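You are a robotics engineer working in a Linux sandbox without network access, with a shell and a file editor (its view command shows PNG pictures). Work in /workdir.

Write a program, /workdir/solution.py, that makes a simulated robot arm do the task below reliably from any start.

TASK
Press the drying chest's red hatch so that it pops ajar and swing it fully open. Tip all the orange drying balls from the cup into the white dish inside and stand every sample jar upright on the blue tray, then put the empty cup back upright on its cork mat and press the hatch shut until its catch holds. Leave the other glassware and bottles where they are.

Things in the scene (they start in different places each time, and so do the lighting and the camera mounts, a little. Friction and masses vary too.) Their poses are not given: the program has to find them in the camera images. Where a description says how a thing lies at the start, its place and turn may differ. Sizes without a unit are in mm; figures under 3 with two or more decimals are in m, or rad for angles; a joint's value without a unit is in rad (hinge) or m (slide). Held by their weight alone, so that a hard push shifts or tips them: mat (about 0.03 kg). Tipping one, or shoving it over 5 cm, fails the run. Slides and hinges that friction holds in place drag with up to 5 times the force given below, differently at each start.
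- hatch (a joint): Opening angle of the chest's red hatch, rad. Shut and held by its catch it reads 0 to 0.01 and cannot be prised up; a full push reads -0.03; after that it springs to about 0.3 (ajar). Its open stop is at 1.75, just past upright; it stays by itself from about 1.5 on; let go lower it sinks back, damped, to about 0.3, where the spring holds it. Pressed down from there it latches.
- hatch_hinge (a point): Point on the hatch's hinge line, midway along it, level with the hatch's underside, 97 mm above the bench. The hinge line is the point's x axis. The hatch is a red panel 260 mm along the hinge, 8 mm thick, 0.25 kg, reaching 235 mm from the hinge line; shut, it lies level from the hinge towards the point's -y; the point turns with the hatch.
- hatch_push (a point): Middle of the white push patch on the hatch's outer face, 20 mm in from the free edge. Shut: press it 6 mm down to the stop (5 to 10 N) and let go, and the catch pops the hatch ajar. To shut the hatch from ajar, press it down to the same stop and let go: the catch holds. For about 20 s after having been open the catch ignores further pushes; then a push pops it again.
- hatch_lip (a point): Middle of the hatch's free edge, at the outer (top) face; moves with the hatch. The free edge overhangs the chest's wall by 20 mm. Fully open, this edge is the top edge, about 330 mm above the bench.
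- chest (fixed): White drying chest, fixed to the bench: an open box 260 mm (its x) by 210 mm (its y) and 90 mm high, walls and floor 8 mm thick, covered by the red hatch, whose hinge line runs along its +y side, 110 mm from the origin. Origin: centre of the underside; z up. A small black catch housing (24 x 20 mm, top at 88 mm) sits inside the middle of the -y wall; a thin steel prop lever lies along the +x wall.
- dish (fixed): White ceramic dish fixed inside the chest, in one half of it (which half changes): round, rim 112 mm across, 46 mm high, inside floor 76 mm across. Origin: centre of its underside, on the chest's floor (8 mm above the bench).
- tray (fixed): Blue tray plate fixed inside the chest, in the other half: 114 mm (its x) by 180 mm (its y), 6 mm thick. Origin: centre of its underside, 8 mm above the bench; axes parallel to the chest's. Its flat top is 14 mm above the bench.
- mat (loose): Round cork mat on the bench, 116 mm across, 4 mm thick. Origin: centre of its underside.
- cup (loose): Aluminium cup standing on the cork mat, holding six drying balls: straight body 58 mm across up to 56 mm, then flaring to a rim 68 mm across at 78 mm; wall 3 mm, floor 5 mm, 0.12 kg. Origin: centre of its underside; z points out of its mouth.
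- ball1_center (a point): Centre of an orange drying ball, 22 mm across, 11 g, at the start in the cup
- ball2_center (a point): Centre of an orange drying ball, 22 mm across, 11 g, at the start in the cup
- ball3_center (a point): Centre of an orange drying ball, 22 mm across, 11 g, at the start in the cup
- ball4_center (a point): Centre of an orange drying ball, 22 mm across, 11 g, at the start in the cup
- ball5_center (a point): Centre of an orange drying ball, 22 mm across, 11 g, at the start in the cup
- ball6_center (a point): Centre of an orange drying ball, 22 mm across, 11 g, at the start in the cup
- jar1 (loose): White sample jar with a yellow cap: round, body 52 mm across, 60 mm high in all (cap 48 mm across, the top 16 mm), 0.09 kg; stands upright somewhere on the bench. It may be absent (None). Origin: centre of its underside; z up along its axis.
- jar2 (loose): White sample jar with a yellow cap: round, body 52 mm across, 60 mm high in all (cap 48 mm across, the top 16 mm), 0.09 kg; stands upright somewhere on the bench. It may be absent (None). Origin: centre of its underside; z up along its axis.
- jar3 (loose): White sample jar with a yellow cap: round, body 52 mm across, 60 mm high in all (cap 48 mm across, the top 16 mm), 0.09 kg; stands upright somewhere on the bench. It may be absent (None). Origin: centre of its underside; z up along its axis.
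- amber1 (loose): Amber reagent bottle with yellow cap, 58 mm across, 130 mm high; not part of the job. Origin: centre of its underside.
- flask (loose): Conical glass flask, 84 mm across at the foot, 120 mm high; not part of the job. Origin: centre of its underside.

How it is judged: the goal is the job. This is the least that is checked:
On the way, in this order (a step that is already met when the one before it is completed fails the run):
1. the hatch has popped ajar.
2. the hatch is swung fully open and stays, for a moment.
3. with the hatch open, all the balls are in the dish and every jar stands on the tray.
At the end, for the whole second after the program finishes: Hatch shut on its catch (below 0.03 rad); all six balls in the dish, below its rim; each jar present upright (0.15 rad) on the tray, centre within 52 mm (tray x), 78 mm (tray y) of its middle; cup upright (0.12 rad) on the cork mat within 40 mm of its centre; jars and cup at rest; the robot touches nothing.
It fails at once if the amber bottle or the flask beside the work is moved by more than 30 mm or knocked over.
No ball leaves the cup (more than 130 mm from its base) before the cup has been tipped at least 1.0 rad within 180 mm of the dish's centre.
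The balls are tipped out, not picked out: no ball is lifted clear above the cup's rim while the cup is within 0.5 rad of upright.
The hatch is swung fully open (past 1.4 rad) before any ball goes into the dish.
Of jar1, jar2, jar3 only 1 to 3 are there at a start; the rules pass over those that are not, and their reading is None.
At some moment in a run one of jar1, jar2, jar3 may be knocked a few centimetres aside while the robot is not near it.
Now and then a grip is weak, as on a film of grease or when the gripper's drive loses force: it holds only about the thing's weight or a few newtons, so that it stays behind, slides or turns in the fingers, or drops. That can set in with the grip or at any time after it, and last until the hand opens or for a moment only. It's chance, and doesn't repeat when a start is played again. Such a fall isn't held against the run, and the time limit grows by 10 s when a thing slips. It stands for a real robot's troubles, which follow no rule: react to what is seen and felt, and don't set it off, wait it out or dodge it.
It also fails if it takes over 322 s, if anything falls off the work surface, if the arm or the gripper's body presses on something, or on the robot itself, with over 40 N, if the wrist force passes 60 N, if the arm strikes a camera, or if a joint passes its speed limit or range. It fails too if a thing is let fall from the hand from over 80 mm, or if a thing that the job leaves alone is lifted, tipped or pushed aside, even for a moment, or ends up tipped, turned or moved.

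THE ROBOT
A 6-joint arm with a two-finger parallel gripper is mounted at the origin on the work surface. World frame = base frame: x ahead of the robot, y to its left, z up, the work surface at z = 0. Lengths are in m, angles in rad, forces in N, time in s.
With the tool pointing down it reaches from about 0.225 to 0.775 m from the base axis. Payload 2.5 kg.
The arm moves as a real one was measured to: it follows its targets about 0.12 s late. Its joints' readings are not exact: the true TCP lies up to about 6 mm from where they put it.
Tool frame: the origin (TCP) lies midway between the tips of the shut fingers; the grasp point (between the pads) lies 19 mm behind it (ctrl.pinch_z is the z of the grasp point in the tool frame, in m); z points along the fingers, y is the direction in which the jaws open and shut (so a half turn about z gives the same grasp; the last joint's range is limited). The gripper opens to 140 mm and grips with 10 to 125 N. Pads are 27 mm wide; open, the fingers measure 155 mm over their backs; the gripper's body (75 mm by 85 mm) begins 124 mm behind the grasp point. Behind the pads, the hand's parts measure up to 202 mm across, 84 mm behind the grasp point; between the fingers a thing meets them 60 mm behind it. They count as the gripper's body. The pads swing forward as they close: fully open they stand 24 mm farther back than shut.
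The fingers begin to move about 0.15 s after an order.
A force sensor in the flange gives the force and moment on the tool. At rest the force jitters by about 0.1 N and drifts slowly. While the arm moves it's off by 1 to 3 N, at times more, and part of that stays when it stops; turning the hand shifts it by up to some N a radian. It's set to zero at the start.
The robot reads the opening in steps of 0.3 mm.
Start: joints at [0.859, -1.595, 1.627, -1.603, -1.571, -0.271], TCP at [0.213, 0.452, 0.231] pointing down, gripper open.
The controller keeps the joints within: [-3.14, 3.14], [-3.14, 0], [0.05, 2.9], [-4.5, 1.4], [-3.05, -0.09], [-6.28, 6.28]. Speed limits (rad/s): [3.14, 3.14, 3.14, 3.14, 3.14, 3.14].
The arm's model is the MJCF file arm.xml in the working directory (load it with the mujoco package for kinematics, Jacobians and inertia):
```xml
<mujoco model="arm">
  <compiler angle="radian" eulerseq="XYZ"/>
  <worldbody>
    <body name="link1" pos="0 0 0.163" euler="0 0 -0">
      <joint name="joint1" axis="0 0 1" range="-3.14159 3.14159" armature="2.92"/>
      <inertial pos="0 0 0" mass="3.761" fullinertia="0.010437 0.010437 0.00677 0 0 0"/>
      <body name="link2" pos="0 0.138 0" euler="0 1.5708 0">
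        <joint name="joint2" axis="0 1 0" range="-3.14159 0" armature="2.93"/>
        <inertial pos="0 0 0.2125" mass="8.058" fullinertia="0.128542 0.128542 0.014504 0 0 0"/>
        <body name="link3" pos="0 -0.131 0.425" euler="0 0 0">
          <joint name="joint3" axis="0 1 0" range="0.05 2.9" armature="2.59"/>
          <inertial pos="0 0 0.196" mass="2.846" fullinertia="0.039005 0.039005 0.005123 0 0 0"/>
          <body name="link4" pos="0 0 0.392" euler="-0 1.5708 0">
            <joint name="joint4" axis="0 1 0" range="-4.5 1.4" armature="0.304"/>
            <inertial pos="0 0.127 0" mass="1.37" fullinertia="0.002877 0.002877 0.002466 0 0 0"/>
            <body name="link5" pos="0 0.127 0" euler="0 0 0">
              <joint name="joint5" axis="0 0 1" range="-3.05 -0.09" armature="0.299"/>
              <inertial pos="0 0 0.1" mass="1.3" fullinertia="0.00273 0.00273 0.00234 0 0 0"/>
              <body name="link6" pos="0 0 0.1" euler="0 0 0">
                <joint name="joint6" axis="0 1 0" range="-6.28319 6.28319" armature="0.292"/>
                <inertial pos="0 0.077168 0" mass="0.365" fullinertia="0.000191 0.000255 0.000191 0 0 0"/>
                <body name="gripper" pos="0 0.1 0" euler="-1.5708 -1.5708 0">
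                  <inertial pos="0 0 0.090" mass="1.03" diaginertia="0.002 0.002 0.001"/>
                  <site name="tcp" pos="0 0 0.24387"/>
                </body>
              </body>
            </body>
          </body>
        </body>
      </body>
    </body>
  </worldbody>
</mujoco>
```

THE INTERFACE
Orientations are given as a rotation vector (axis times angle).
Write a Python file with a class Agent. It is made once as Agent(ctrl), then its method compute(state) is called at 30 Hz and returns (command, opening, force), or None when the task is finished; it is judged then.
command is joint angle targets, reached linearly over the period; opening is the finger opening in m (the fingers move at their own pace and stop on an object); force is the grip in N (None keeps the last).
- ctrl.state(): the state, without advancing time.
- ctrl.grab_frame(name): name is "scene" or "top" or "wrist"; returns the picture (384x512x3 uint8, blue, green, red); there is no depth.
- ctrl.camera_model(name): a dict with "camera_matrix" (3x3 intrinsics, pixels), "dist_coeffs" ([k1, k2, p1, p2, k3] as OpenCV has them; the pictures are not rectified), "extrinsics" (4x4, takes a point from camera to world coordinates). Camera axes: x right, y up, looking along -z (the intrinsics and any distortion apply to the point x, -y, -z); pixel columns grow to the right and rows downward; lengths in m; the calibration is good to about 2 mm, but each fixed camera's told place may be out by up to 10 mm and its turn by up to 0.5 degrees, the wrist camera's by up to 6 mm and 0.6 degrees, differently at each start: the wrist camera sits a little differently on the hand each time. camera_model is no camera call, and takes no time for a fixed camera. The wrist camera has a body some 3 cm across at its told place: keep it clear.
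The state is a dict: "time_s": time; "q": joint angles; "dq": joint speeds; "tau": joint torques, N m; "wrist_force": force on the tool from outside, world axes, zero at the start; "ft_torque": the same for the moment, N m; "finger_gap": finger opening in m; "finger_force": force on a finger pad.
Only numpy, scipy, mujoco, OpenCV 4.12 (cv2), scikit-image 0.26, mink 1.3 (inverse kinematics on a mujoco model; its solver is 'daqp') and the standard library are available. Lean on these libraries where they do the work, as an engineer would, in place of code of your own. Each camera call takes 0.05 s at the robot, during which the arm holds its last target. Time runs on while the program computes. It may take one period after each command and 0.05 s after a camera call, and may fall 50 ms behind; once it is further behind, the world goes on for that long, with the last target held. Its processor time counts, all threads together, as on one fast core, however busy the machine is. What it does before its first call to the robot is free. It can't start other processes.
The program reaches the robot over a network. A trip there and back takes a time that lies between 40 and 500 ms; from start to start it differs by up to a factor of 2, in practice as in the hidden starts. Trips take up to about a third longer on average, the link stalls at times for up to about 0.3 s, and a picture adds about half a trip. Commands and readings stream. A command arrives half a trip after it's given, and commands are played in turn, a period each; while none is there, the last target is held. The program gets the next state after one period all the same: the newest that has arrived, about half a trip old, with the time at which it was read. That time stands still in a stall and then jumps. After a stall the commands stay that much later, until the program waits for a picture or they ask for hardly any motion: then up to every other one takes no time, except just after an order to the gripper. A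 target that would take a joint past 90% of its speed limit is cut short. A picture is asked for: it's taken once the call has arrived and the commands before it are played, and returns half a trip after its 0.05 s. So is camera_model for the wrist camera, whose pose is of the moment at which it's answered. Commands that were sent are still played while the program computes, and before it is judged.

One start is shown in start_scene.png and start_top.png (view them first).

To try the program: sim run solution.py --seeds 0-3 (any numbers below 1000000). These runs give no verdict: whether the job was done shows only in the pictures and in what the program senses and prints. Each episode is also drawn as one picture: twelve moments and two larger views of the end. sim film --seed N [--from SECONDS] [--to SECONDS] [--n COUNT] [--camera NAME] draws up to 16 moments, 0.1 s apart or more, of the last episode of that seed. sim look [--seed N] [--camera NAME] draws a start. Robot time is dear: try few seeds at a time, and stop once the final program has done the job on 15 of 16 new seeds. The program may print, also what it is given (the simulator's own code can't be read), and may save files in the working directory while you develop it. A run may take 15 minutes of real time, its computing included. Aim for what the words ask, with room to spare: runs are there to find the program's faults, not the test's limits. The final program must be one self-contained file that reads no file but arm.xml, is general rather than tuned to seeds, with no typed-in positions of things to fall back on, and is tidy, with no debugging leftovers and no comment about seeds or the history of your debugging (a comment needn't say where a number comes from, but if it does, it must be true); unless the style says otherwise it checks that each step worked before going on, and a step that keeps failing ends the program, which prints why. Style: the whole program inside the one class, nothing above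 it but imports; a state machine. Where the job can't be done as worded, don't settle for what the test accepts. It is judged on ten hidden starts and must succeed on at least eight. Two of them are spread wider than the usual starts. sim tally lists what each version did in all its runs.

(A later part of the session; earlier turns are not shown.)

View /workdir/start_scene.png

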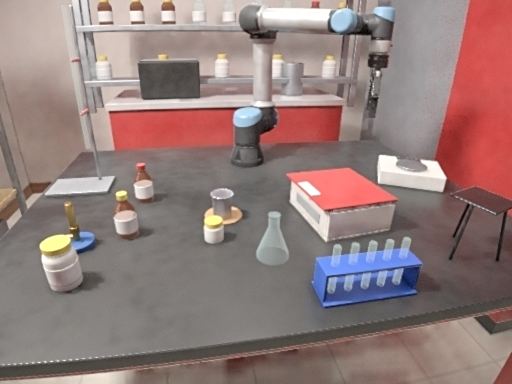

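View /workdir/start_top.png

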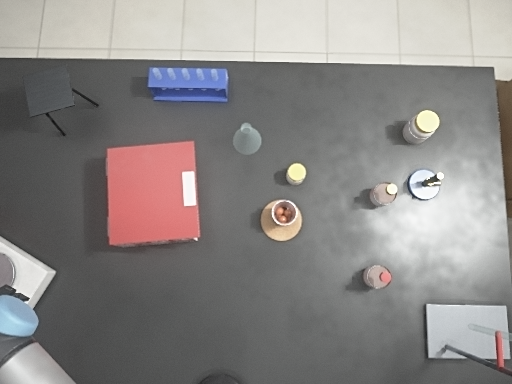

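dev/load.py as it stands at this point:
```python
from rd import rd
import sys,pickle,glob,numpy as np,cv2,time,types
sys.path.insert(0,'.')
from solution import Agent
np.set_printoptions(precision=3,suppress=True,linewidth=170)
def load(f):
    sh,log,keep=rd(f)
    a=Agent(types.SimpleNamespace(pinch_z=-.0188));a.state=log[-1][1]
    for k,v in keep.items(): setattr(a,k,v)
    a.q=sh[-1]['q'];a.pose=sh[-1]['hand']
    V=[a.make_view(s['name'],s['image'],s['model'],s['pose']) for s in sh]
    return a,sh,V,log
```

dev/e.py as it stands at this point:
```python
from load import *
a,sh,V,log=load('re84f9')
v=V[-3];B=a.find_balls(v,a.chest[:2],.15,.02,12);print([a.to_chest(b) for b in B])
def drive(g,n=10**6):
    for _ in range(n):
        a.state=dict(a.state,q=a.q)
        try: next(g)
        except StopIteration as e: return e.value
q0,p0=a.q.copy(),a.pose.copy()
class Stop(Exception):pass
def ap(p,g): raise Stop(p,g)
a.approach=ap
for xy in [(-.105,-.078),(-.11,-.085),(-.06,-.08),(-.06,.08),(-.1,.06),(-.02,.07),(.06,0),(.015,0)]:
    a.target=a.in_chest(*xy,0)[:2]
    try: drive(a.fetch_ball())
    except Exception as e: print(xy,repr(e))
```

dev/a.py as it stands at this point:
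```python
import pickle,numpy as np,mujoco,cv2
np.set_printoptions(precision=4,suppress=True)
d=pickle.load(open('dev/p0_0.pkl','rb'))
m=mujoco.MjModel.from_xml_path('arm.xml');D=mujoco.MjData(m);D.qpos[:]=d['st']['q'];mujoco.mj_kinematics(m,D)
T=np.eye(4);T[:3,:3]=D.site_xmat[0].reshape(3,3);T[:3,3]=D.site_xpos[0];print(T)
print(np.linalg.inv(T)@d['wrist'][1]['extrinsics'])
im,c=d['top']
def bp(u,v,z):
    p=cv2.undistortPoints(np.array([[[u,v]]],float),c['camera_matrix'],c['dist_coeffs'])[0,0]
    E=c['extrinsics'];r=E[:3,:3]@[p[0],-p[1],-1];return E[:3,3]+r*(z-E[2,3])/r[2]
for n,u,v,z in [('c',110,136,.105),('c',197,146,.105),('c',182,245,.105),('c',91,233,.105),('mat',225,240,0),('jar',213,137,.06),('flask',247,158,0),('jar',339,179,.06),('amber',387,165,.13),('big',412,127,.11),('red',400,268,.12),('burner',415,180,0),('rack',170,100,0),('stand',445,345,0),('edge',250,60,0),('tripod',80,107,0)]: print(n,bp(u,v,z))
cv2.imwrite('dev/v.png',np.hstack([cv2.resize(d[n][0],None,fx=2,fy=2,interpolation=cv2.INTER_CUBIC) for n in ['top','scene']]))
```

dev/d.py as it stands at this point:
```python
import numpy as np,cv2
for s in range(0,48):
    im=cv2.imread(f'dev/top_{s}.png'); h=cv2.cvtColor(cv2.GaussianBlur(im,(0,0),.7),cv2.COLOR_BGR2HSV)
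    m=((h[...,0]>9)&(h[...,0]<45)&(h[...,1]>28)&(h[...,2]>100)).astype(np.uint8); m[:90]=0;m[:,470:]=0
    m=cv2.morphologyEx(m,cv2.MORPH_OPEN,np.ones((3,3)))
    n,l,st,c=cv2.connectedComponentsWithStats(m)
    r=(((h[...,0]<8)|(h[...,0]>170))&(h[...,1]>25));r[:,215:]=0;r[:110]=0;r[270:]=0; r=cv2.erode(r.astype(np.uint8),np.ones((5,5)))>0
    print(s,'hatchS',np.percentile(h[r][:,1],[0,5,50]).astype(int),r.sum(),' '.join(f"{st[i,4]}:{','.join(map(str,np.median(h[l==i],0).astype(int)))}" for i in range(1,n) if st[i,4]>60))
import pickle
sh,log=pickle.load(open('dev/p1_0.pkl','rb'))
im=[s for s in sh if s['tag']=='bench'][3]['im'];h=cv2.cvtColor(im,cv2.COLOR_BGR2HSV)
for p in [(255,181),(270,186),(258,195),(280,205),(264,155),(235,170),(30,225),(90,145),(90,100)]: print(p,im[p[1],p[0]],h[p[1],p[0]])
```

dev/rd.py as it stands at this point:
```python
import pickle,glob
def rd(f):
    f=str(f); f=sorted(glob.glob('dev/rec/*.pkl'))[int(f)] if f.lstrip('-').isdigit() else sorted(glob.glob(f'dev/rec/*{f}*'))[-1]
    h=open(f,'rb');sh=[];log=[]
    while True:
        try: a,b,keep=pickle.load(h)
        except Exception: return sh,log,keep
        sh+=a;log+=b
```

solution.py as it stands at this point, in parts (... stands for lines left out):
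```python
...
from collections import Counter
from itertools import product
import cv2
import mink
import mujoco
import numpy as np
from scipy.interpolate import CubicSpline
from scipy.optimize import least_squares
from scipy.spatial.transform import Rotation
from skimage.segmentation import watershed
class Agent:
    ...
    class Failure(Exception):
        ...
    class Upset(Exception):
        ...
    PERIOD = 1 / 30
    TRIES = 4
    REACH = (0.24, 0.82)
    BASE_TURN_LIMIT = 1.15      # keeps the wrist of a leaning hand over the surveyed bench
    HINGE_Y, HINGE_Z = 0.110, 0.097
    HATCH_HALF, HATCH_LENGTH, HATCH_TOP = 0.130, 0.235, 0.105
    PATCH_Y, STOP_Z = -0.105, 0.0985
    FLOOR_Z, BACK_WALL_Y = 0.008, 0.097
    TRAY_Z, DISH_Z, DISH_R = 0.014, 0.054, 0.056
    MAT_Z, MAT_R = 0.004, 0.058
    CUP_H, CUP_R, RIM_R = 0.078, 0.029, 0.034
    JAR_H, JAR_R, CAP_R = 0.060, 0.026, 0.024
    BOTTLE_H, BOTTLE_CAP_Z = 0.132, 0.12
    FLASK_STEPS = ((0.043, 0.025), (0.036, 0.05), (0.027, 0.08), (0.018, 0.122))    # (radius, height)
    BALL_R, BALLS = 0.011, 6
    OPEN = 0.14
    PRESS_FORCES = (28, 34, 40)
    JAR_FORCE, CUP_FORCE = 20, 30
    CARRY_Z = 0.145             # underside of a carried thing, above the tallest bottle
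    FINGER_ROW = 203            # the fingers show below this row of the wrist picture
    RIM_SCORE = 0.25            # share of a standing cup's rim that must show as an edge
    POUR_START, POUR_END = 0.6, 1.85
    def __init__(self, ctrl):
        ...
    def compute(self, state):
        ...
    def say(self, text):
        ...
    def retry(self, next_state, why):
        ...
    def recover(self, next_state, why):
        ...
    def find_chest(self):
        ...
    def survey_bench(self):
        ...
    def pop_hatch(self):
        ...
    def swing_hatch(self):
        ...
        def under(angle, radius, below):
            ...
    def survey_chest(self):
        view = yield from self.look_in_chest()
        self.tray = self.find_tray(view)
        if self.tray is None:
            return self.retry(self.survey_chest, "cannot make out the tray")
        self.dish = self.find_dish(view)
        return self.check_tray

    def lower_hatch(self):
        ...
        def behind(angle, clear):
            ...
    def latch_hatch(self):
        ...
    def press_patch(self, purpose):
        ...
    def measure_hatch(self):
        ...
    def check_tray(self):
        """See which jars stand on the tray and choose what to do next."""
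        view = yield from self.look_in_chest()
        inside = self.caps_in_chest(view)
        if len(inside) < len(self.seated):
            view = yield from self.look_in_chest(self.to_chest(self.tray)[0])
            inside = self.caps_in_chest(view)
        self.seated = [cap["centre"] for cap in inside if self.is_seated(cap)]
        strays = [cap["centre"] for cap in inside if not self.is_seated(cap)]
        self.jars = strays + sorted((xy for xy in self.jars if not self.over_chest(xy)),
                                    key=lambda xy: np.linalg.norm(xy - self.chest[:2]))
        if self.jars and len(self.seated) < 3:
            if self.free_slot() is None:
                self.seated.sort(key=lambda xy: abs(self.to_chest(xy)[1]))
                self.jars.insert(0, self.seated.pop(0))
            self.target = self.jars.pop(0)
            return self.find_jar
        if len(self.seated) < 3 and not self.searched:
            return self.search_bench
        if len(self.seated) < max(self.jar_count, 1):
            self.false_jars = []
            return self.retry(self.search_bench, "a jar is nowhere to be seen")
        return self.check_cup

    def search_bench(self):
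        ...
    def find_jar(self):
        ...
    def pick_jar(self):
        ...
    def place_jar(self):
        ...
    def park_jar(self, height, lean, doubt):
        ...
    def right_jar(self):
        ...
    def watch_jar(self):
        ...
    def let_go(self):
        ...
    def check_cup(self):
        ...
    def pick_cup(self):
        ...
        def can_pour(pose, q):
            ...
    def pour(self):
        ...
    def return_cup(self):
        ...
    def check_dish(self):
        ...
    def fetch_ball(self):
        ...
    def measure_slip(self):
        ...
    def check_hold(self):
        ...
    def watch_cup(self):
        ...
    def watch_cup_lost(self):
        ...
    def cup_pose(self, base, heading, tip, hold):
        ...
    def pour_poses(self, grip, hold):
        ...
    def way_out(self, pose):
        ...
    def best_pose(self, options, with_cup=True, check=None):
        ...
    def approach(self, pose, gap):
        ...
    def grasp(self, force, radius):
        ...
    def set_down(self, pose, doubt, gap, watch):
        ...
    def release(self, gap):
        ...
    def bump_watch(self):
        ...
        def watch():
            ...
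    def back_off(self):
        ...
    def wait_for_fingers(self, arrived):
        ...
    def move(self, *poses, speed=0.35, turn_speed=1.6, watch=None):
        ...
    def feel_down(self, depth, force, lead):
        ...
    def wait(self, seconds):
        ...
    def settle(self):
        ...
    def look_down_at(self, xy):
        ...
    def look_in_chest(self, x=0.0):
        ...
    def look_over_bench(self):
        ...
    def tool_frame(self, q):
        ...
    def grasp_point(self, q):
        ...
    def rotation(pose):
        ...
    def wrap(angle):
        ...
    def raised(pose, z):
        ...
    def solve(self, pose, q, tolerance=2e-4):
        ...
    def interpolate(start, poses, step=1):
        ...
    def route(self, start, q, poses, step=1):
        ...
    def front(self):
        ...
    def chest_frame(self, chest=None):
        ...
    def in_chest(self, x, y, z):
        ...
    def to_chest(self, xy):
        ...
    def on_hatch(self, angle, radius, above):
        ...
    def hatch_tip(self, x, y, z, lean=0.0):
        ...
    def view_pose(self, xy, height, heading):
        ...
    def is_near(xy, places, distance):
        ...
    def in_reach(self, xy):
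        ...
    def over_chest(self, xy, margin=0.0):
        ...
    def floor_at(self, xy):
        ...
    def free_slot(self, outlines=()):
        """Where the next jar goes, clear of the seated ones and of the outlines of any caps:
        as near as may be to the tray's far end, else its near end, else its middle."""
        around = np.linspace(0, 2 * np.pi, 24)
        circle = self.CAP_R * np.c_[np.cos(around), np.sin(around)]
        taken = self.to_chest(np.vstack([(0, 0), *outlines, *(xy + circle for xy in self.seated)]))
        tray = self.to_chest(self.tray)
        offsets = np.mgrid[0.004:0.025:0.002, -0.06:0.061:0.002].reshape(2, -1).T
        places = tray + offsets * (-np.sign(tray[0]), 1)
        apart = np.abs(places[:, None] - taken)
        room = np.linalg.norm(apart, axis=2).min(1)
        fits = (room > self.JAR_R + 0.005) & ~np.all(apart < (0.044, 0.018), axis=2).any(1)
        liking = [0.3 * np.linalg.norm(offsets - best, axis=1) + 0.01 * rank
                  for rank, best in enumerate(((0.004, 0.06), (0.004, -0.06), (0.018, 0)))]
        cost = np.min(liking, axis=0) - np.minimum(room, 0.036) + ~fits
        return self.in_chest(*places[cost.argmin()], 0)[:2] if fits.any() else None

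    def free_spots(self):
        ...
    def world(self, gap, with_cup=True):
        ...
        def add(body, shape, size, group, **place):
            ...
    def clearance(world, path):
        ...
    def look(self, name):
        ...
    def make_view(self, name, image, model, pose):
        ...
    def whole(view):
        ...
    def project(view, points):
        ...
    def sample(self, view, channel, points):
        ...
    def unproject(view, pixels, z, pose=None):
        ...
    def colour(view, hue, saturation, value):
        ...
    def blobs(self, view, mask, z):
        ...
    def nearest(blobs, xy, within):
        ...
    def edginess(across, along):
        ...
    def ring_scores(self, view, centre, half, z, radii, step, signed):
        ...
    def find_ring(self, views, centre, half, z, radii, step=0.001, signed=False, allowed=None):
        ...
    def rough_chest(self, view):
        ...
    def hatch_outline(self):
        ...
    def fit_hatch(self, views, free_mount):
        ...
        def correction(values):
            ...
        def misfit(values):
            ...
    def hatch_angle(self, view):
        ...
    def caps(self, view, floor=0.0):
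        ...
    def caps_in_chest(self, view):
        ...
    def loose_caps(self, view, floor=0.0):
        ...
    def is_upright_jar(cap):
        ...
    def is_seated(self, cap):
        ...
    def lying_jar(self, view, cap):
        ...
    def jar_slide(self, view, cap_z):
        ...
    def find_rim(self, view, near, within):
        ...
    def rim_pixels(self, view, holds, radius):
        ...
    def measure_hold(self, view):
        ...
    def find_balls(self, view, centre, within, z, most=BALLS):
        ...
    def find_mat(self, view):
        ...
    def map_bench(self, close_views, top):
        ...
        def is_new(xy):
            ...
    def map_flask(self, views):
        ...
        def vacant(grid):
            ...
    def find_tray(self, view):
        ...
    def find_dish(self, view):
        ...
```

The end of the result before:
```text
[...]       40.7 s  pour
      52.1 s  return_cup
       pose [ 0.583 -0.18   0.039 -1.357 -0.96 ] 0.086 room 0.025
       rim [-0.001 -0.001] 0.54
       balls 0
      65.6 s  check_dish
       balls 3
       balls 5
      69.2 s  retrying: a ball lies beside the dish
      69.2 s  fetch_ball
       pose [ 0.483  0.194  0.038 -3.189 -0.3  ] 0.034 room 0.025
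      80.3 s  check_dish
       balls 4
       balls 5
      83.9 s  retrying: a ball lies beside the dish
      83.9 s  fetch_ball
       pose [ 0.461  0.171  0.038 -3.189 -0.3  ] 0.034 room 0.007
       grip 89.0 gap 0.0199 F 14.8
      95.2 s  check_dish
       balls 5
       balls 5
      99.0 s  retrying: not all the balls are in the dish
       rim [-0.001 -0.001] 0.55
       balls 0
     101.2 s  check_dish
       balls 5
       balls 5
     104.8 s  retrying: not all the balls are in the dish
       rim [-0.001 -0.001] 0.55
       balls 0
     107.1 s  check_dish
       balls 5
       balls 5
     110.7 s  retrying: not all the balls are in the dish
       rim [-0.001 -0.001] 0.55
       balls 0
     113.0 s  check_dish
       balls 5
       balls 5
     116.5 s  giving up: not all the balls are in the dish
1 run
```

```bash
cd /workdir; python - <<'E'
import sys;sys.path.insert(0,'dev')
from load import *
a,sh,V,log=load('r21851')
cv2.imwrite('dev/v.png',np.hstack([cv2.resize(s['image'][:220,110:400],None,fx=2.5,fy=2.5) for s in sh[-2:]]))
E
```

View /workdir/dev/v.png

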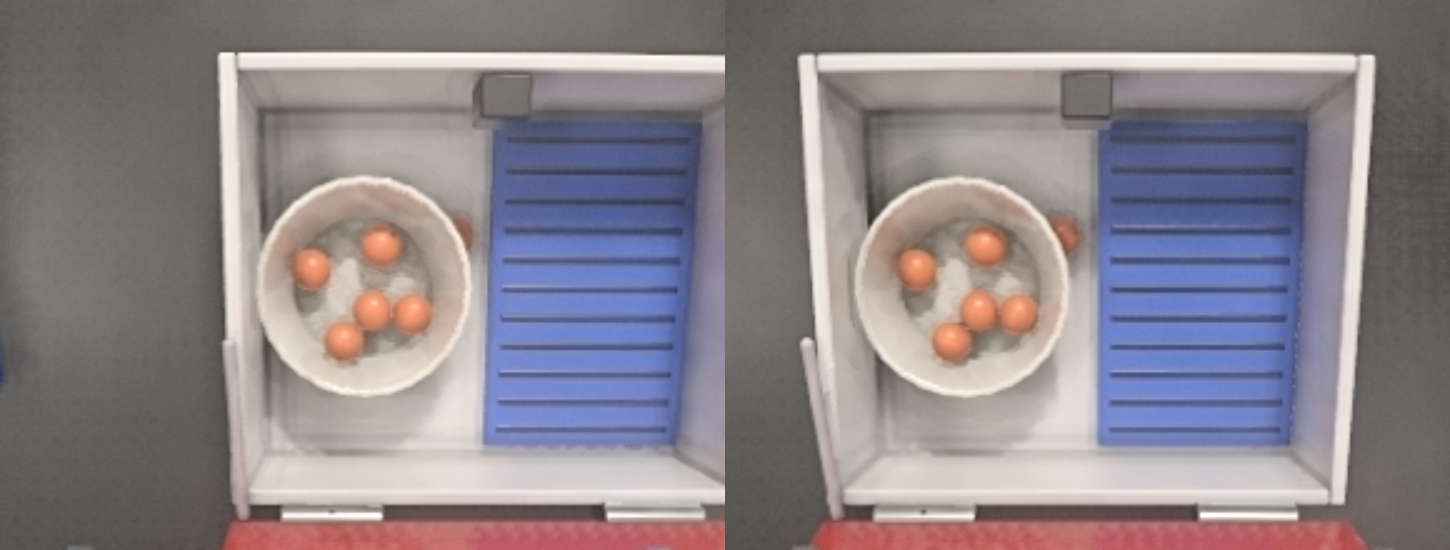

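```bash
cd /workdir; python - <<'E'
s=open('solution.py').read()
s=s.replace('''            view = yield from self.look_in_chest()
            self.spilt''','''            view = yield from self.look_down_at(self.tray)      # sees under the dish's flare
            self.spilt''')
open('solution.py','w').write(s)
E
sed -n 1,600p solution.py
```

```text
"""Open the drying chest, load it with the jars and the balls, and shut it again."""
from collections import Counter
from itertools import product

import cv2
import mink
import mujoco
import numpy as np
from scipy.interpolate import CubicSpline
from scipy.optimize import least_squares
from scipy.spatial.transform import Rotation
from skimage.segmentation import watershed


class Agent:
    """A state machine. Each state is a generator method that yields once per control
    period and returns the next state.

    A hand pose is (x, y, z, heading, lean) of the grasp point. The heading points to the
    side that carries the camera, a positive lean moves the wrist to that side, and the jaws
    always open level. The chest's frame has x along the hinge and y towards the hinge.
    """

    class Failure(Exception):
        """The job cannot go on."""

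    class Upset(Exception):
        """A motion was cut short; its arguments are the state that deals with it and why."""

    PERIOD = 1 / 30
    TRIES = 4
    REACH = (0.24, 0.82)
    BASE_TURN_LIMIT = 1.15      # keeps the wrist of a leaning hand over the surveyed bench

    HINGE_Y, HINGE_Z = 0.110, 0.097
    HATCH_HALF, HATCH_LENGTH, HATCH_TOP = 0.130, 0.235, 0.105
    PATCH_Y, STOP_Z = -0.105, 0.0985
    FLOOR_Z, BACK_WALL_Y = 0.008, 0.097
    TRAY_Z, DISH_Z, DISH_R = 0.014, 0.054, 0.056
    MAT_Z, MAT_R = 0.004, 0.058
    CUP_H, CUP_R, RIM_R = 0.078, 0.029, 0.034
    JAR_H, JAR_R, CAP_R = 0.060, 0.026, 0.024
    BOTTLE_H, BOTTLE_CAP_Z = 0.132, 0.12
    FLASK_STEPS = ((0.043, 0.025), (0.036, 0.05), (0.027, 0.08), (0.018, 0.122))    # (radius, height)
    BALL_R, BALLS = 0.011, 6

    OPEN = 0.14
    PRESS_FORCES = (28, 34, 40)
    JAR_FORCE, CUP_FORCE = 20, 30
    CARRY_Z = 0.145             # underside of a carried thing, above the tallest bottle
    FINGER_ROW = 203            # the fingers show below this row of the wrist picture
    RIM_SCORE = 0.25            # share of a standing cup's rim that must show as an edge
    POUR_START, POUR_END = 0.6, 1.85

    def __init__(self, ctrl):
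        self.ctrl = ctrl
        self.arm = mujoco.MjModel.from_xml_path("arm.xml")
        self.config = mink.Configuration(self.arm)
        self.task = mink.FrameTask("tcp", "site", 1.0, 0.3, lm_damping=1e-2)
        self.state = self.q = self.pose = None
        self.opening, self.force = self.OPEN, self.JAR_FORCE
        self.wrist_model = self.first_top = None
        self.mount = None               # the wrist camera in the tool frame
        self.top_fix = np.eye(4)        # correction of the top camera's told pose
        self.z_error = 0.0              # height by the joint readings minus true height
        self.chest = None               # (x, y, yaw)
        self.ajar = None                # angle at which the spring holds the hatch
        self.tray = self.dish = self.mat = self.cup = None
        self.bench_middle = None
        self.obstacles = []             # (x, y, radius, height) of things to be left alone
        self.jars = []                  # (x, y) of jars still to be put on the tray
        self.seated = []                # (x, y) of jars on the tray
        self.false_jars = []            # (x, y) of yellow patches that proved to be no jar
        self.spilt = []                 # (x, y) of balls beside the dish
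        self.jar_count = 0
        self.searched = False           # the bench has been searched since the last jar was moved
        self.target = self.lying = None  # the jar in work and, if it lies, the heading of its cap
        self.grip = None                # hand pose of the latest grasp
        self.hold = None                # how the cup sits in the hand, see cup_pose
        self.hold_as_seen = None        # the same as the camera saw it before the lift
        self.cup_is_full, self.cup_lifts = True, 0
        self.held_gap = None
        self.firm_at = 0.0              # when the grip last had its force
        self.failures, self.presses = Counter(), Counter()
        self.running = self.find_chest()

    def compute(self, state):
        self.state = state
        if self.q is None:
            self.q = np.array(state["q"])
            tool = self.tool_frame(self.q)
            self.pose = np.r_[self.grasp_point(self.q), np.arctan2(tool[1, 0], tool[0, 0]), 0]
        while True:
            try:
                next(self.running)
                return self.q, self.opening, self.force
            except StopIteration as end:
                if end.value is None:
                    self.say("done")
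                    return None
                self.say(end.value.__name__)
                self.running = end.value()
            except self.Upset as upset:
                self.running = self.recover(*upset.args)
            except self.Failure as failure:
                self.say(f"giving up: {failure}")
                return None

    def say(self, text):
        print(f"{self.state['time_s']:6.1f} s  {text}")

    def retry(self, next_state, why):
        """Count a failed check and go to next_state, unless it has failed too often."""
        self.failures[why] += 1
        if self.failures[why] >= self.TRIES:
            raise self.Failure(why)
        self.say(f"retrying: {why}")
        return next_state

    def recover(self, next_state, why):
        yield
        return self.retry(next_state, why)

    # ------------------------------------------------------------------ states: looking

    def find_chest(self):
        """Find the chest from above, then calibrate both cameras on its hatch."""
        told = self.ctrl.camera_model("wrist")
        self.mount = np.linalg.inv(self.tool_frame(self.q)) @ told["extrinsics"]
        self.wrist_model = told
        self.top_fix = np.eye(4)
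        top = yield from self.look("top")
        self.chest = self.rough_chest(top)
        if self.chest is None:
            return self.retry(self.find_chest, "no red hatch in the top picture")
        self.chest, _, _ = self.fit_hatch([top], free_mount=False)
        seen_from_top = self.chest_frame()
        views = []
        for turn, aside in ((np.pi, (-0.06, 0)), (np.pi / 2, (0, -0.06)), (0, (-0.06, 0))):
            above = self.in_chest(*aside, 0)[:2]
            yield from self.move(self.view_pose(above, 0.55, self.front + turn))
            views.append((yield from self.look("wrist")))
        self.chest, correction, inliers = self.fit_hatch(views, free_mount=True)
        if inliers < 0.6:
            yield from self.move(self.view_pose(self.chest[:2] * 0.6, 0.55, self.front))
            return self.retry(self.find_chest, "the hatch's outline does not fit the pictures")
        self.mount = self.mount @ correction
        self.top_fix = self.chest_frame() @ np.linalg.inv(seen_from_top)
        self.first_top = dict(top, pose=self.top_fix @ top["pose"])
        return self.survey_bench

    def survey_bench(self):
        """Map the mat, the jars and everything that must not be touched."""
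        top = self.first_top
        self.mat = self.find_mat(top)
        if self.mat is None:
            raise self.Failure("no cork mat in the top picture")
        self.cup = self.mat
        spread = np.array([self.mat] + [cap["centre"] for cap in self.caps(top)])
        self.bench_middle = (spread.min(0) + spread.max(0)) / 2
        views = yield from self.look_over_bench()
        self.map_bench(views, top)
        return self.pop_hatch

    # ------------------------------------------------------------------ states: the hatch

    def pop_hatch(self):
        self.opening = 0
        yield from self.move(self.hatch_tip(0, self.PATCH_Y, 0.2))
        yield from self.press_patch("pop")
        self.ajar = yield from self.measure_hatch()
        if self.ajar < 0.15:
            return self.retry(self.pop_hatch, "the hatch did not pop ajar")
        return self.swing_hatch

    def swing_hatch(self):
        """Slide the shut fingers under the lip and lift it along its arc."""
        def under(angle, radius, below):
            return self.hatch_tip(-0.035, *self.on_hatch(angle, radius, -below), lean=np.pi / 4)

        self.opening = 0
        outside = under(self.ajar, 0.275, 0.03)
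        yield from self.move(self.raised(outside, 0.24))
        yield from self.move(outside)
        yield from self.move(under(self.ajar, 0.21, 0.03), speed=0.1)
        arc = [under(a, 0.21, np.interp(a, (0.3, 1.2), (0.03, 0.01)))
               for a in np.linspace(self.ajar, 1.68, 20)[1:]]
        yield from self.move(*arc, speed=0.11)
        yield from self.wait(0.3)
        yield from self.move(self.hatch_tip(0, 0.03, 0.35))
        self.opening = self.OPEN
        yield from self.wait(0.8)
        view = yield from self.look("wrist")
        if self.find_tray(view) is None:
            yield from self.wait(3)
            return self.retry(self.swing_hatch, "the hatch did not stay open")
        return self.survey_chest

    def survey_chest(self):
        view = yield from self.look_in_chest()
        self.tray = self.find_tray(view)
        if self.tray is None:
            return self.retry(self.survey_chest, "cannot make out the tray")
        self.dish = self.find_dish(view)
        return self.check_tray

    def lower_hatch(self):
        """Reach behind the open hatch and follow it down to where the spring holds it."""
        def behind(angle, clear):
            upright = np.clip((angle - 0.4) / 1.2, 0, 1)    # leaning and keeping near save reach
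            y, z = self.on_hatch(angle, 0.21, 0.008 + 0.02 * np.sin(angle) + clear)
            return self.hatch_tip(-0.09 * upright, y, z, lean=0.3 * upright)

        self.opening = 0
        start = behind(1.75, 0.022)
        yield from self.move(self.hatch_tip(-0.09, 0.04, 0.355, lean=0.3))
        yield from self.move(self.raised(start, self.pose[2]))
        yield from self.move(start)
        yield from self.move(*[behind(a, 0.004) for a in np.linspace(1.7, 0.4, 18)], speed=0.09)
        return self.latch_hatch

    def latch_hatch(self):
        arc = [self.hatch_tip(0, *self.on_hatch(a, 0.215, 0.012)) for a in np.linspace(0.4, 0.05, 6)]
        yield from self.move(*arc, speed=0.06)
        yield from self.press_patch("latch")
        angle = yield from self.measure_hatch()
        if angle > 0.1:
            return self.retry(self.latch_hatch, "the catch did not hold")
        return None

    def press_patch(self, purpose):
        """Press the patch to its stop, harder at each try. The stop also tells the arm's
        error in height."""
        force = self.PRESS_FORCES[min(self.presses[purpose], len(self.PRESS_FORCES) - 1)]
        self.presses[purpose] += 1
        yield from self.move(self.hatch_tip(0, self.PATCH_Y, self.HATCH_TOP + 0.011), speed=0.15)
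        if (yield from self.feel_down(0.028, force, lead=0.0018)):
            yield from self.wait(0.3)
            self.z_error = self.tool_frame(self.state["q"])[2, 3] - self.STOP_Z
            self.pose[:3] = self.grasp_point(self.q)
        yield from self.move(self.hatch_tip(0, self.PATCH_Y, 0.21), speed=0.12)

    def measure_hatch(self):
        yield from self.move(self.hatch_tip(0, 0, 0.24))
        view = yield from self.look("wrist")
        return self.hatch_angle(view)

    # ------------------------------------------------------------------ states: the jars

    def check_tray(self):
        """See which jars stand on the tray and choose what to do next."""
        view = yield from self.look_in_chest()
        inside = self.caps_in_chest(view)
        if len(inside) < len(self.seated):
            view = yield from self.look_in_chest(self.to_chest(self.tray)[0])
            inside = self.caps_in_chest(view)
        self.seated = [cap["centre"] for cap in inside if self.is_seated(cap)]
        strays = [cap["centre"] for cap in inside if not self.is_seated(cap)]
        self.jars = strays + sorted((xy for xy in self.jars if not self.over_chest(xy)),
                                    key=lambda xy: np.linalg.norm(xy - self.chest[:2]))
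        if self.jars and len(self.seated) < 3:
            if self.free_slot() is None:
                self.seated.sort(key=lambda xy: abs(self.to_chest(xy)[1]))
                self.jars.insert(0, self.seated.pop(0))
            self.target = self.jars.pop(0)
            return self.find_jar
        if len(self.seated) < 3 and not self.searched:
            return self.search_bench
        if len(self.seated) < max(self.jar_count, 1):
            self.false_jars = []
            return self.retry(self.search_bench, "a jar is nowhere to be seen")
        return self.check_cup

    def search_bench(self):
        views = yield from self.look_over_bench()
        yield from self.move(self.hatch_tip(0, 0, 0.25))
        views.append((yield from self.look("top")))
        self.jars = []
        for view in views:
            for cap in self.loose_caps(view):
                if not self.is_near(cap["centre"], self.jars + self.false_jars, 0.045):
                    self.jars.append(cap["centre"])
        self.searched = True
        return self.check_tray

    def find_jar(self):
        """Look straight down at the jar, which may have been moved or have fallen."""
        self.searched = False
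        for _ in range(3):
            view = yield from self.look_down_at(self.target)
            caps = self.loose_caps(view, self.floor_at(self.target))
            cap = self.nearest(caps, self.target, 0.11)
            if cap is None:
                self.false_jars.append(self.target)
                return self.check_tray
            moved = np.linalg.norm(cap["centre"] - self.target)
            self.target = cap["centre"]
            if moved < 0.025:
                break
        others = [other["centre"] for other in caps if other is not cap]
        self.jars = others + [xy for xy in self.jars if np.linalg.norm(xy - self.target) > 0.08
                              and not self.is_near(xy, others, 0.045)]
        self.jar_count = max(self.jar_count, len(self.seated) + 1)
        if self.is_upright_jar(cap):
            return self.pick_jar
        self.target, self.lying = self.lying_jar(view, cap)
        return self.right_jar

    def pick_jar(self):
        floor = self.floor_at(self.target)
        options = [(np.r_[self.target, floor + height, self.front + turn, 0], gap,
                    0.002 * abs(turn) + 0.3 * (height - 0.032) + 0.6 * (0.08 - gap))
                   for height, gap, turn in product((0.032, 0.046, 0.058), (0.08, 0.064),
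                                                    np.radians(np.arange(-90, 90, 15)))]
        yield from self.approach(*self.best_pose(options))
        view = self.whole((yield from self.look("wrist")))
        if self.nearest(self.caps(view, floor), self.target, 0.009) is None:
            yield from self.move(self.raised(self.pose, 0.19))
            return self.retry(self.find_jar, "the jar moved while the hand came")
        if not (yield from self.grasp(self.JAR_FORCE, self.JAR_R)):
< truncated lines 321-335 >
...free_slot([cap["outline"] for cap in self.caps_in_chest(view)
                               if self.to_chest(cap["centre"])[1] < 0.03])
        if slot is None:
            yield from self.park_jar(height, 0, slid)
            self.jars.append(self.target)
            return self.retry(self.check_tray, "no free place on the tray")
        yield from self.move(np.r_[slot, hover, self.front, 0], speed=0.2, watch=self.watch_jar)
        yield from self.set_down(self.raised(self.pose, self.TRAY_Z + height), slid, 0.064, self.watch_jar)
        self.seated.append(slot)
        return self.check_tray

    def park_jar(self, height, lean, doubt):
        """Put the held jar down on a free spot of the bench."""
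        yield from self.move(self.raised(self.pose, 0.19), speed=0.15, watch=self.watch_jar)
        spot, gap = self.best_pose([(np.r_[xy, height, self.front + turn, lean], 0.08, 0.002 * abs(turn))
                                    for xy, turn in product(self.free_spots(), np.linspace(-3, 3, 13))])
        yield from self.move(self.raised(spot, 0.19), watch=self.watch_jar)
        yield from self.set_down(spot, doubt, gap, self.watch_jar)
        self.target = spot[:2]

    def right_jar(self):
        """Take a lying jar with a leaning hand and stand it on a free spot of the bench.
        Where there is no room to lean, only lay it there."""
        height = self.floor_at(self.target) + self.JAR_R + 0.006
        options = []
        for lean, flip, gap in product((0.785, 0.6, 0.95, 0), (0, 1), (0.08, 0.064)):
            heading = self.front + self.wrap(self.lying + flip * np.pi - self.front)
            cost = 0.03 * abs(lean - 0.785) + 0.6 * (0.08 - gap) + 0.02 * (lean == 0)
            options.append((np.r_[self.target, height, heading, -lean if flip else lean], gap, cost))
        yield from self.approach(*self.best_pose(options))
        if not (yield from self.grasp(self.JAR_FORCE, self.JAR_R)):
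            return self.retry(self.find_jar, "no firm grip on the fallen jar")
        yield from self.park_jar(0.031, self.grip[4] - np.sign(self.grip[4]) * np.pi / 2, 0.004)
        return self.retry(self.find_jar, "a jar had fallen over")

    def watch_jar(self):
        if self.state["finger_gap"] < self.held_gap - 0.012:
            raise self.Upset(self.let_go, "the jar slipped out of the fingers")

    def let_go(self):
        self.held_gap, self.searched = None, False
        yield from self.move(self.raised(self.pose, max(self.pose[2], 0.2)), speed=0.2)
        yield from self.move(np.r_[self.pose[:4], 0])
        return self.check_tray

    # ------------------------------------------------------------------ states: the cup

    def check_cup(self):
        """Find the mat and the cup, and see whether the cup has still to be emptied or moved."""
        view = yield from self.look_down_at(self.mat)
        self.mat, _ = self.find_ring([view], self.mat, 0.03, self.MAT_Z, [self.MAT_R])
        self.cup, score = self.find_rim(view, self.mat, 0.07)
        if score < self.RIM_SCORE:
            return self.retry(self.check_cup, "the cup is not standing by its mat")
        if np.linalg.norm(self.cup - self.mat) > 0.025:
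            view = yield from self.look_down_at(self.cup)
            self.cup, _ = self.find_rim(view, self.cup, 0.02)
        self.cup_is_full = bool(self.find_balls(view, self.cup, 0.022, self.MAT_Z + 0.016))
        if self.cup_is_full or np.linalg.norm(self.cup - self.mat) > 0.028:
            return self.pick_cup
        return self.check_dish

    def pick_cup(self):
        """Take the cup below its flare, with a leaning hand that can make the whole pour."""
        options = [(np.r_[self.cup, self.MAT_Z + height, self.front + turn, -np.radians(lean)], gap,
                    0.002 * abs(turn) + 0.0006 * (55 - lean) + 0.6 * (0.086 - gap))
                   for (lean, height), gap, turn in product(
                       ((55, 0.035), (45, 0.032), (38, 0.030)), (0.086, 0.074),
                       np.radians(np.arange(-195, 210, 15)))]
        world = self.world(2 * self.CUP_R, with_cup=False)

        def can_pour(pose, q):
            hold = (pose[2] - self.MAT_Z, 0, pose[4])
            path = self.route(pose, q, self.pour_poses(pose, hold))
            return path is not None and self.clearance(world, path) > 0.004

        pose, gap = self.best_pose(options, with_cup=False, check=can_pour)
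        self.hold = np.array([pose[2] - self.MAT_Z, 0, pose[4]])
        yield from self.approach(pose, gap)
        if not (yield from self.grasp(self.CUP_FORCE, self.CUP_R)):
            return self.retry(self.check_cup, "no firm grip on the cup")
        self.cup_lifts += 1
        if self.cup_lifts > 6:
            raise self.Failure("the cup keeps having to be taken again")
        self.hold_as_seen = self.measure_hold((yield from self.look("wrist")))
        return self.pour if self.cup_is_full else self.return_cup

    def pour(self):
        lifted, staged, *tipping = self.pour_poses(self.grip, self.hold)
        yield from self.move(lifted, speed=0.15, watch=self.watch_cup)
        yield from self.check_hold()
        yield from self.move(staged, speed=0.22, turn_speed=1.1, watch=self.watch_cup)
        yield from self.check_hold()
        yield from self.move(*tipping[:4], speed=0.1, turn_speed=0.5, watch=self.watch_cup)
        yield from self.move(*tipping[4:], speed=0.05, turn_speed=0.2, watch=self.watch_cup)
        yield from self.wait(0.7)
        return self.return_cup

    def return_cup(self):
        """Go back along the pour and stand the cup on its mat, however it sits in the hand."""
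        lifted, *pouring = self.pour_poses(self.grip, self.hold)
        passed = [pose for pose in pouring[::-1] if pose[4] < self.pose[4]]
        if passed:
            yield from self.move(*passed, speed=0.15, turn_speed=0.9, watch=self.watch_cup_lost)
        if np.linalg.norm(self.pose[:2] - lifted[:2]) < 0.005:
            lifted[2] = max(self.pose[2], self.grip[2] + 0.03)
        yield from self.move(lifted, watch=self.watch_cup_lost)
        slip = yield from self.measure_slip()
        places = (self.mat, (self.mat + self.cup) / 2, self.cup)
        spot, gap = self.best_pose(
            [(self.cup_pose(np.r_[xy, self.MAT_Z], self.grip[3] + turn, 0, self.hold + slip), gap,
              0.01 * abs(turn) + 0.3 * np.linalg.norm(xy - self.mat) + 0.6 * (0.086 - gap))
             for xy, turn, gap in product(places, (0, -0.4, 0.4, -0.9, 0.9), (0.086, 0.074))
             if np.linalg.norm(xy - self.mat) < 0.029], with_cup=False)
        yield from self.move(self.raised(spot, max(self.pose[2], spot[2] + 0.02)),
                             watch=self.watch_cup_lost)
        yield from self.set_down(spot, 0.008 if slip.any() else 0.004, gap, self.watch_cup_lost)
        return self.check_cup

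    def check_dish(self):
        view = yield from self.look_down_at(self.dish)
        if len(self.find_balls(view, self.dish, 0.045, 0.024)) < self.BALLS:
            view = yield from self.look_down_at(self.tray)      # sees under the dish's flare
            self.spilt = [xy for xy in self.find_balls(view, self.chest[:2], 0.15, 0.02, 2 * self.BALLS)
                          if self.over_chest(xy, -0.012) and np.linalg.norm(xy - self.dish) > 0.047]
            if not self.spilt:
                return self.retry(self.check_cup, "not all the balls are in the dish")
            return self.retry(self.fetch_ball, "a ball lies beside the dish")
        view = yield from self.look_in_chest()
        if sum(map(self.is_seated, self.caps_in_chest(view))) < self.jar_count:
            return self.retry(self.check_tray, "a jar has left its place on the tray")
        return self.lower_hatch

    def fetch_ball(self):
        """Put a ball that bounced out of the dish back into it."""
        options = []
        for ball, turn, lean, shift in product(self.spilt, np.radians(np.arange(-90, 90, 22.5)),
                                               (0, -0.3, 0.3), (0, -0.007, 0.007)):
            on_tray = abs(self.to_chest(ball)[0] - self.to_chest(self.tray)[0]) < 0.057
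            tip_z = (self.TRAY_Z if on_tray else self.FLOOR_Z) + 0.002 + 0.0135 * abs(lean)
            heading = self.front + turn
            pose = np.r_[ball + shift * np.array([np.cos(heading), np.sin(heading)]), tip_z, heading, lean]
            pose[:3] += self.ctrl.pinch_z * self.rotation(pose)[:, 2]
            options += [(pose, gap, 0.01 * abs(lean) + 0.5 * abs(shift) + 0.8 * (0.034 - gap))
                        for gap in (0.034, 0.027)]
        yield from self.approach(*self.best_pose(options))
        if (yield from self.grasp(self.JAR_FORCE, self.BALL_R)):
            yield from self.move(self.raised(self.pose, self.pose[2] + 0.065), speed=0.1)
            yield from self.move(np.r_[self.dish, self.pose[2:4], 0], speed=0.1)
            yield from self.move(self.raised(self.pose, 0.062), speed=0.1)
            yield from self.release(0.034)
        return self.check_dish

    def measure_slip(self):
        """How the cup's hold has changed since the grasp; zeros if too little to tell."""
        view = yield from self.look("wrist")
        self.watch_cup_lost()
        hold = self.measure_hold(view)
        before, now = self.rim_pixels(view, np.array([self.hold_as_seen, hold]), self.RIM_R)
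        slip = hold - self.hold_as_seen
        return slip * (np.linalg.norm(now - before, axis=1).mean() > 7 or abs(slip[2]) > 0.15)

    def check_hold(self):
        if (yield from self.measure_slip()).any():
            raise self.Upset(self.return_cup, "the cup slid in the fingers")

    def watch_cup(self):
        self.watch_cup_lost()
        if self.state["finger_force"] > 0.35 * self.force:
            self.firm_at = self.state["time_s"]
        if self.state["time_s"] > self.firm_at + 0.12 or self.state["finger_gap"] > self.held_gap + 0.003:
            raise self.Upset(self.return_cup, "the grip on the cup went weak")

    def watch_cup_lost(self):
        if self.state["finger_gap"] < self.held_gap - 0.012:
            raise self.Upset(self.let_go, "the cup slipped out of the fingers")

    def cup_pose(self, base, heading, tip, hold):
        """Hand pose for the cup's underside at base, tipped towards the heading. The hold
        is the grasp point's height in the cup, its offset towards the heading, and the
        hand's lean at which the cup is upright."""
        height, ahead, upright = hold
        turn = Rotation.from_euler("ZY", (heading, tip))
        return np.r_[base + turn.apply((ahead, 0, height)), heading, upright + tip]

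    def pour_poses(self, grip, hold):
        """Poses from the lifted cup to the tipped one. The lip stays by the dish's middle and
        as low as the dish's rim and the chest's back wall allow, so that the balls fall softly."""
        dish_x, dish_y = self.to_chest(self.dish)
        poses = [self.raised(grip, self.CARRY_Z + hold[0]),
                 self.cup_pose(self.in_chest(dish_x, dish_y, self.CARRY_Z), self.front, self.POUR_START, hold)]
        for tip in np.linspace(1.0, self.POUR_END, 12):
            behind_lip = self.CUP_H * np.sin(tip) + (self.RIM_R + self.CUP_R) * max(np.cos(tip), 0)
            y = min(dish_y + 0.003, self.BACK_WALL_Y - 0.009 - behind_lip)
            z = self.DISH_Z + 0.002 + max(0, (dish_y + self.DISH_R - y) / np.tan(tip))
            lip_in_cup = Rotation.from_euler("ZY", (self.front, tip)).apply((self.RIM_R, 0, self.CUP_H))
            poses.append(self.cup_pose(self.in_chest(dish_x, y, z) - lip_in_cup, self.front, tip, hold))
        return poses

    # ------------------------------------------------------------------ grasping

    def way_out(self, pose):
        """Poses that take the open hand from a grasp up to travelling height."""
        back = pose.copy()
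        back[:3] -= 0.06 * self.rotation(pose)[:, 2]
        return [back, self.raised(back, 0.19)]

    def best_pose(self, options, with_cup=True, check=None):
        """Of (pose, opening, cost) options, the reachable one with the most room."""
        worlds = {gap: self.world(gap, with_cup) for gap in {option[1] for option in options}}
        paths, ranked = {}, []
        for pose, gap, cost in options:
            key = pose.tobytes()
            if key not in paths:
                back, above = self.way_out(pose)
                start = self.route(self.pose, self.q, [above], step=3)
                rest = None if start is None else self.route(above, start[-1], [back, pose])
                paths[key] = None if rest is None else np.r_[start[1:], rest]
            path = paths[key]
            if path is not None and (pose[4] == 0 or np.abs(path[-1, 0]) < self.BASE_TURN_LIMIT):
                room = self.clearance(worlds[gap], path)
                if room > 0:
                    ranked.append((room - cost - 2 * max(0, 0.006 - room), pose, gap, path[-1]))
        for _, pose, gap, q in sorted(ranked, key=lambda entry: -entry[0]):
            if check is None or check(pose, q):
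                return pose, gap
        raise self.Failure("there is no room for the hand")

    def approach(self, pose, gap):
        back, above = self.way_out(pose)
        self.opening, self.grip = gap, pose.copy()
        yield from self.move(above)
        yield from self.move(back, speed=0.2)

    def grasp(self, force, radius):
        """Close on the round thing just approached; back off if it is not firmly held."""
        gap = self.opening
        yield from self.move(self.grip, speed=0.08, watch=self.bump_watch())
        yield from self.settle()
        self.opening, self.force = 0, force
        yield from self.wait_for_fingers(lambda now: now < gap - 0.003)
        self.held_gap, self.firm_at = self.state["finger_gap"], self.state["time_s"]
        if abs(self.held_gap - 2 * radius) < 0.006 and self.state["finger_force"] > 0.5 * force:
            return True
        yield from self.release(gap)
        return False

    def set_down(self, pose, doubt, gap, watch):
        """Lower the held thing by feel, from doubt higher than usual, and let go."""
        bump, free = self.bump_watch(), self.state["wrist_force"][2]
        yield from self.move(self.raised(pose, pose[2] + 0.006 + doubt), speed=0.12,
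                             watch=lambda: (watch(), bump()))
        yield from self.settle()
        if self.state["wrist_force"][2] < free + 6:
            yield from self.feel_down(0.014 + 2 * doubt, force=4, lead=0.0013)
        yield from self.release(gap)

    def release(self, gap):
        self.opening, self.held_gap = gap, None
        yield from self.wait_for_fingers(lambda now: now > gap - 0.002)
        yield from self.move(*self.way_out(self.pose), speed=0.18)

    def bump_watch(self):
        """A watch that cuts a descent short when the hand meets something."""
        rest = self.state["wrist_force"][2]
```

```bash
cd /workdir; python - <<'E'
s=open('solution.py').read()
def rep(a,b):
    global s
    assert a in s,a
    s=s.replace(a,b)
rep('"""Open the drying chest, load it with the jars and the balls, and shut it again."""\n','')
rep('''    """A state machine. Each state is a generator method that yields once per control
    period and returns the next state.
''','''    """Opens the drying chest, loads it with the jars and the balls, and shuts it again.

    A state machine: each state is a generator method that yields once per control period
    and returns the next state. When every check passes, the states follow in this order:

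        find_chest, survey_bench, pop_hatch, swing_hatch, survey_chest,
        check_tray, find_jar, pick_jar, place_jar (these four for each jar), search_bench,
        check_cup, pick_cup, pour, return_cup, check_cup, check_dish, lower_hatch, latch_hatch
''')
rep('''                self.false_jars.append(self.target)
                return self.check_tray
''','''                self.false_jars.append(self.target)
                return self.retry(self.check_tray, "no jar where one was expected")
''')
rep('''        strays = [cap["centre"] for cap in inside if not self.is_seated(cap)]
''','''        strays = [cap["centre"] for cap in inside
                  if not self.is_seated(cap) and not self.is_near(cap["centre"], self.false_jars, 0.02)]
''')
rep("if angle > 0.1:","if angle > 0.05:")
rep('''        apart = np.abs(places[:, None] - taken)
''','''        inner = self.BACK_WALL_Y - self.JAR_R - 0.009
        places[:, 1] = np.clip(places[:, 1], -inner, inner)
        apart = np.abs(places[:, None] - taken)
''')
rep("    PRESS_FORCES = (28, 34, 40)\n","    PRESS_FORCES = (28, 34, 40)     # the catch only lets go well into its springy stop\n")
rep("    # leaning and keeping near save reach","    # a lean and a near contact keep it in reach")
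rep('''    def recover(self, next_state, why):
''','''    def recover(self, next_state, why):
        """The state that follows an Upset."""
''')
rep('''    def let_go(self):
''','''    def let_go(self):
        """Rise with the emptied hand and take stock again."""
''')
open('solution.py','w').write(s)
E
for s in $(seq 48 143); do f=$(sim look --seed $s --camera top | awk '{print $2}'); mv $f dev/top_$s.png; done
cat > dev/e.py <<'E'
from load import *
cm=pickle.load(open('dev/p0_0.pkl','rb'))['top'][1]
C=[];M=[]
for s in range(144):
    a=Agent(types.SimpleNamespace(pinch_z=-.0188));v=a.make_view('top',cv2.imread(f'dev/top_{s}.png'),cm,cm['extrinsics'])
    a.chest=a.rough_chest(v)
    if a.chest is None: print(s,'nochest');continue
    a.mat=a.find_mat(v)
    if a.mat is None: print(s,'nomat');continue
    a.map_bench([],v);C.append(a.chest);M.append(a.mat)
    if not 1<=len(a.jars)<=3 or abs(a.chest[2])>.3: print(s,len(a.jars),a.chest)
print(np.min(C,0),np.max(C,0),np.min(M,0),np.max(M,0))
for i in range(4,len(glob.glob('dev/rec/*.pkl'))):
    a,sh,V,log=load(i)
    if a.tray is not None: print((np.r_[a.to_chest(a.tray),a.to_chest(a.dish)]*1e3).round(),end=' ')
E
python dev/e.py
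```

```text
11 0 [ 0.54   0.162 -0.143]
124 0 [0.577 0.18  0.076]
[ 0.518  0.131 -0.275] [0.615 0.226 0.169] [ 0.369 -0.266] [ 0.603 -0.003]
[ 65.  -0. -64.   0.] [-63.   1.  64.   0.] [ 66.   0. -65.  -0.] [-64.   1.  65.   1.] [-63.   0.  63.  -0.] [-64.   0.  64.   1.] [ 65.  -1. -63.   1.] [-66.  -1.  65.  -0.] [-65.  -1.  65.  -0.] [ 65.   0. -65.   1.] [-64.  -0.  65.   0.] [ 67.   1. -65.   0.] [ 65.   0. -64.   0.] [ 64.   1. -63.   0.] [-64.  -0.  64.   1.] [-64.   1.  67.  -0.] [-64.   0.  65.   1.] [-63.   0.  63.  -0.] [-65.  -1.  65.   0.] [ 65.   0. -63.  -0.] [-65.  -1.  65.   0.]
```

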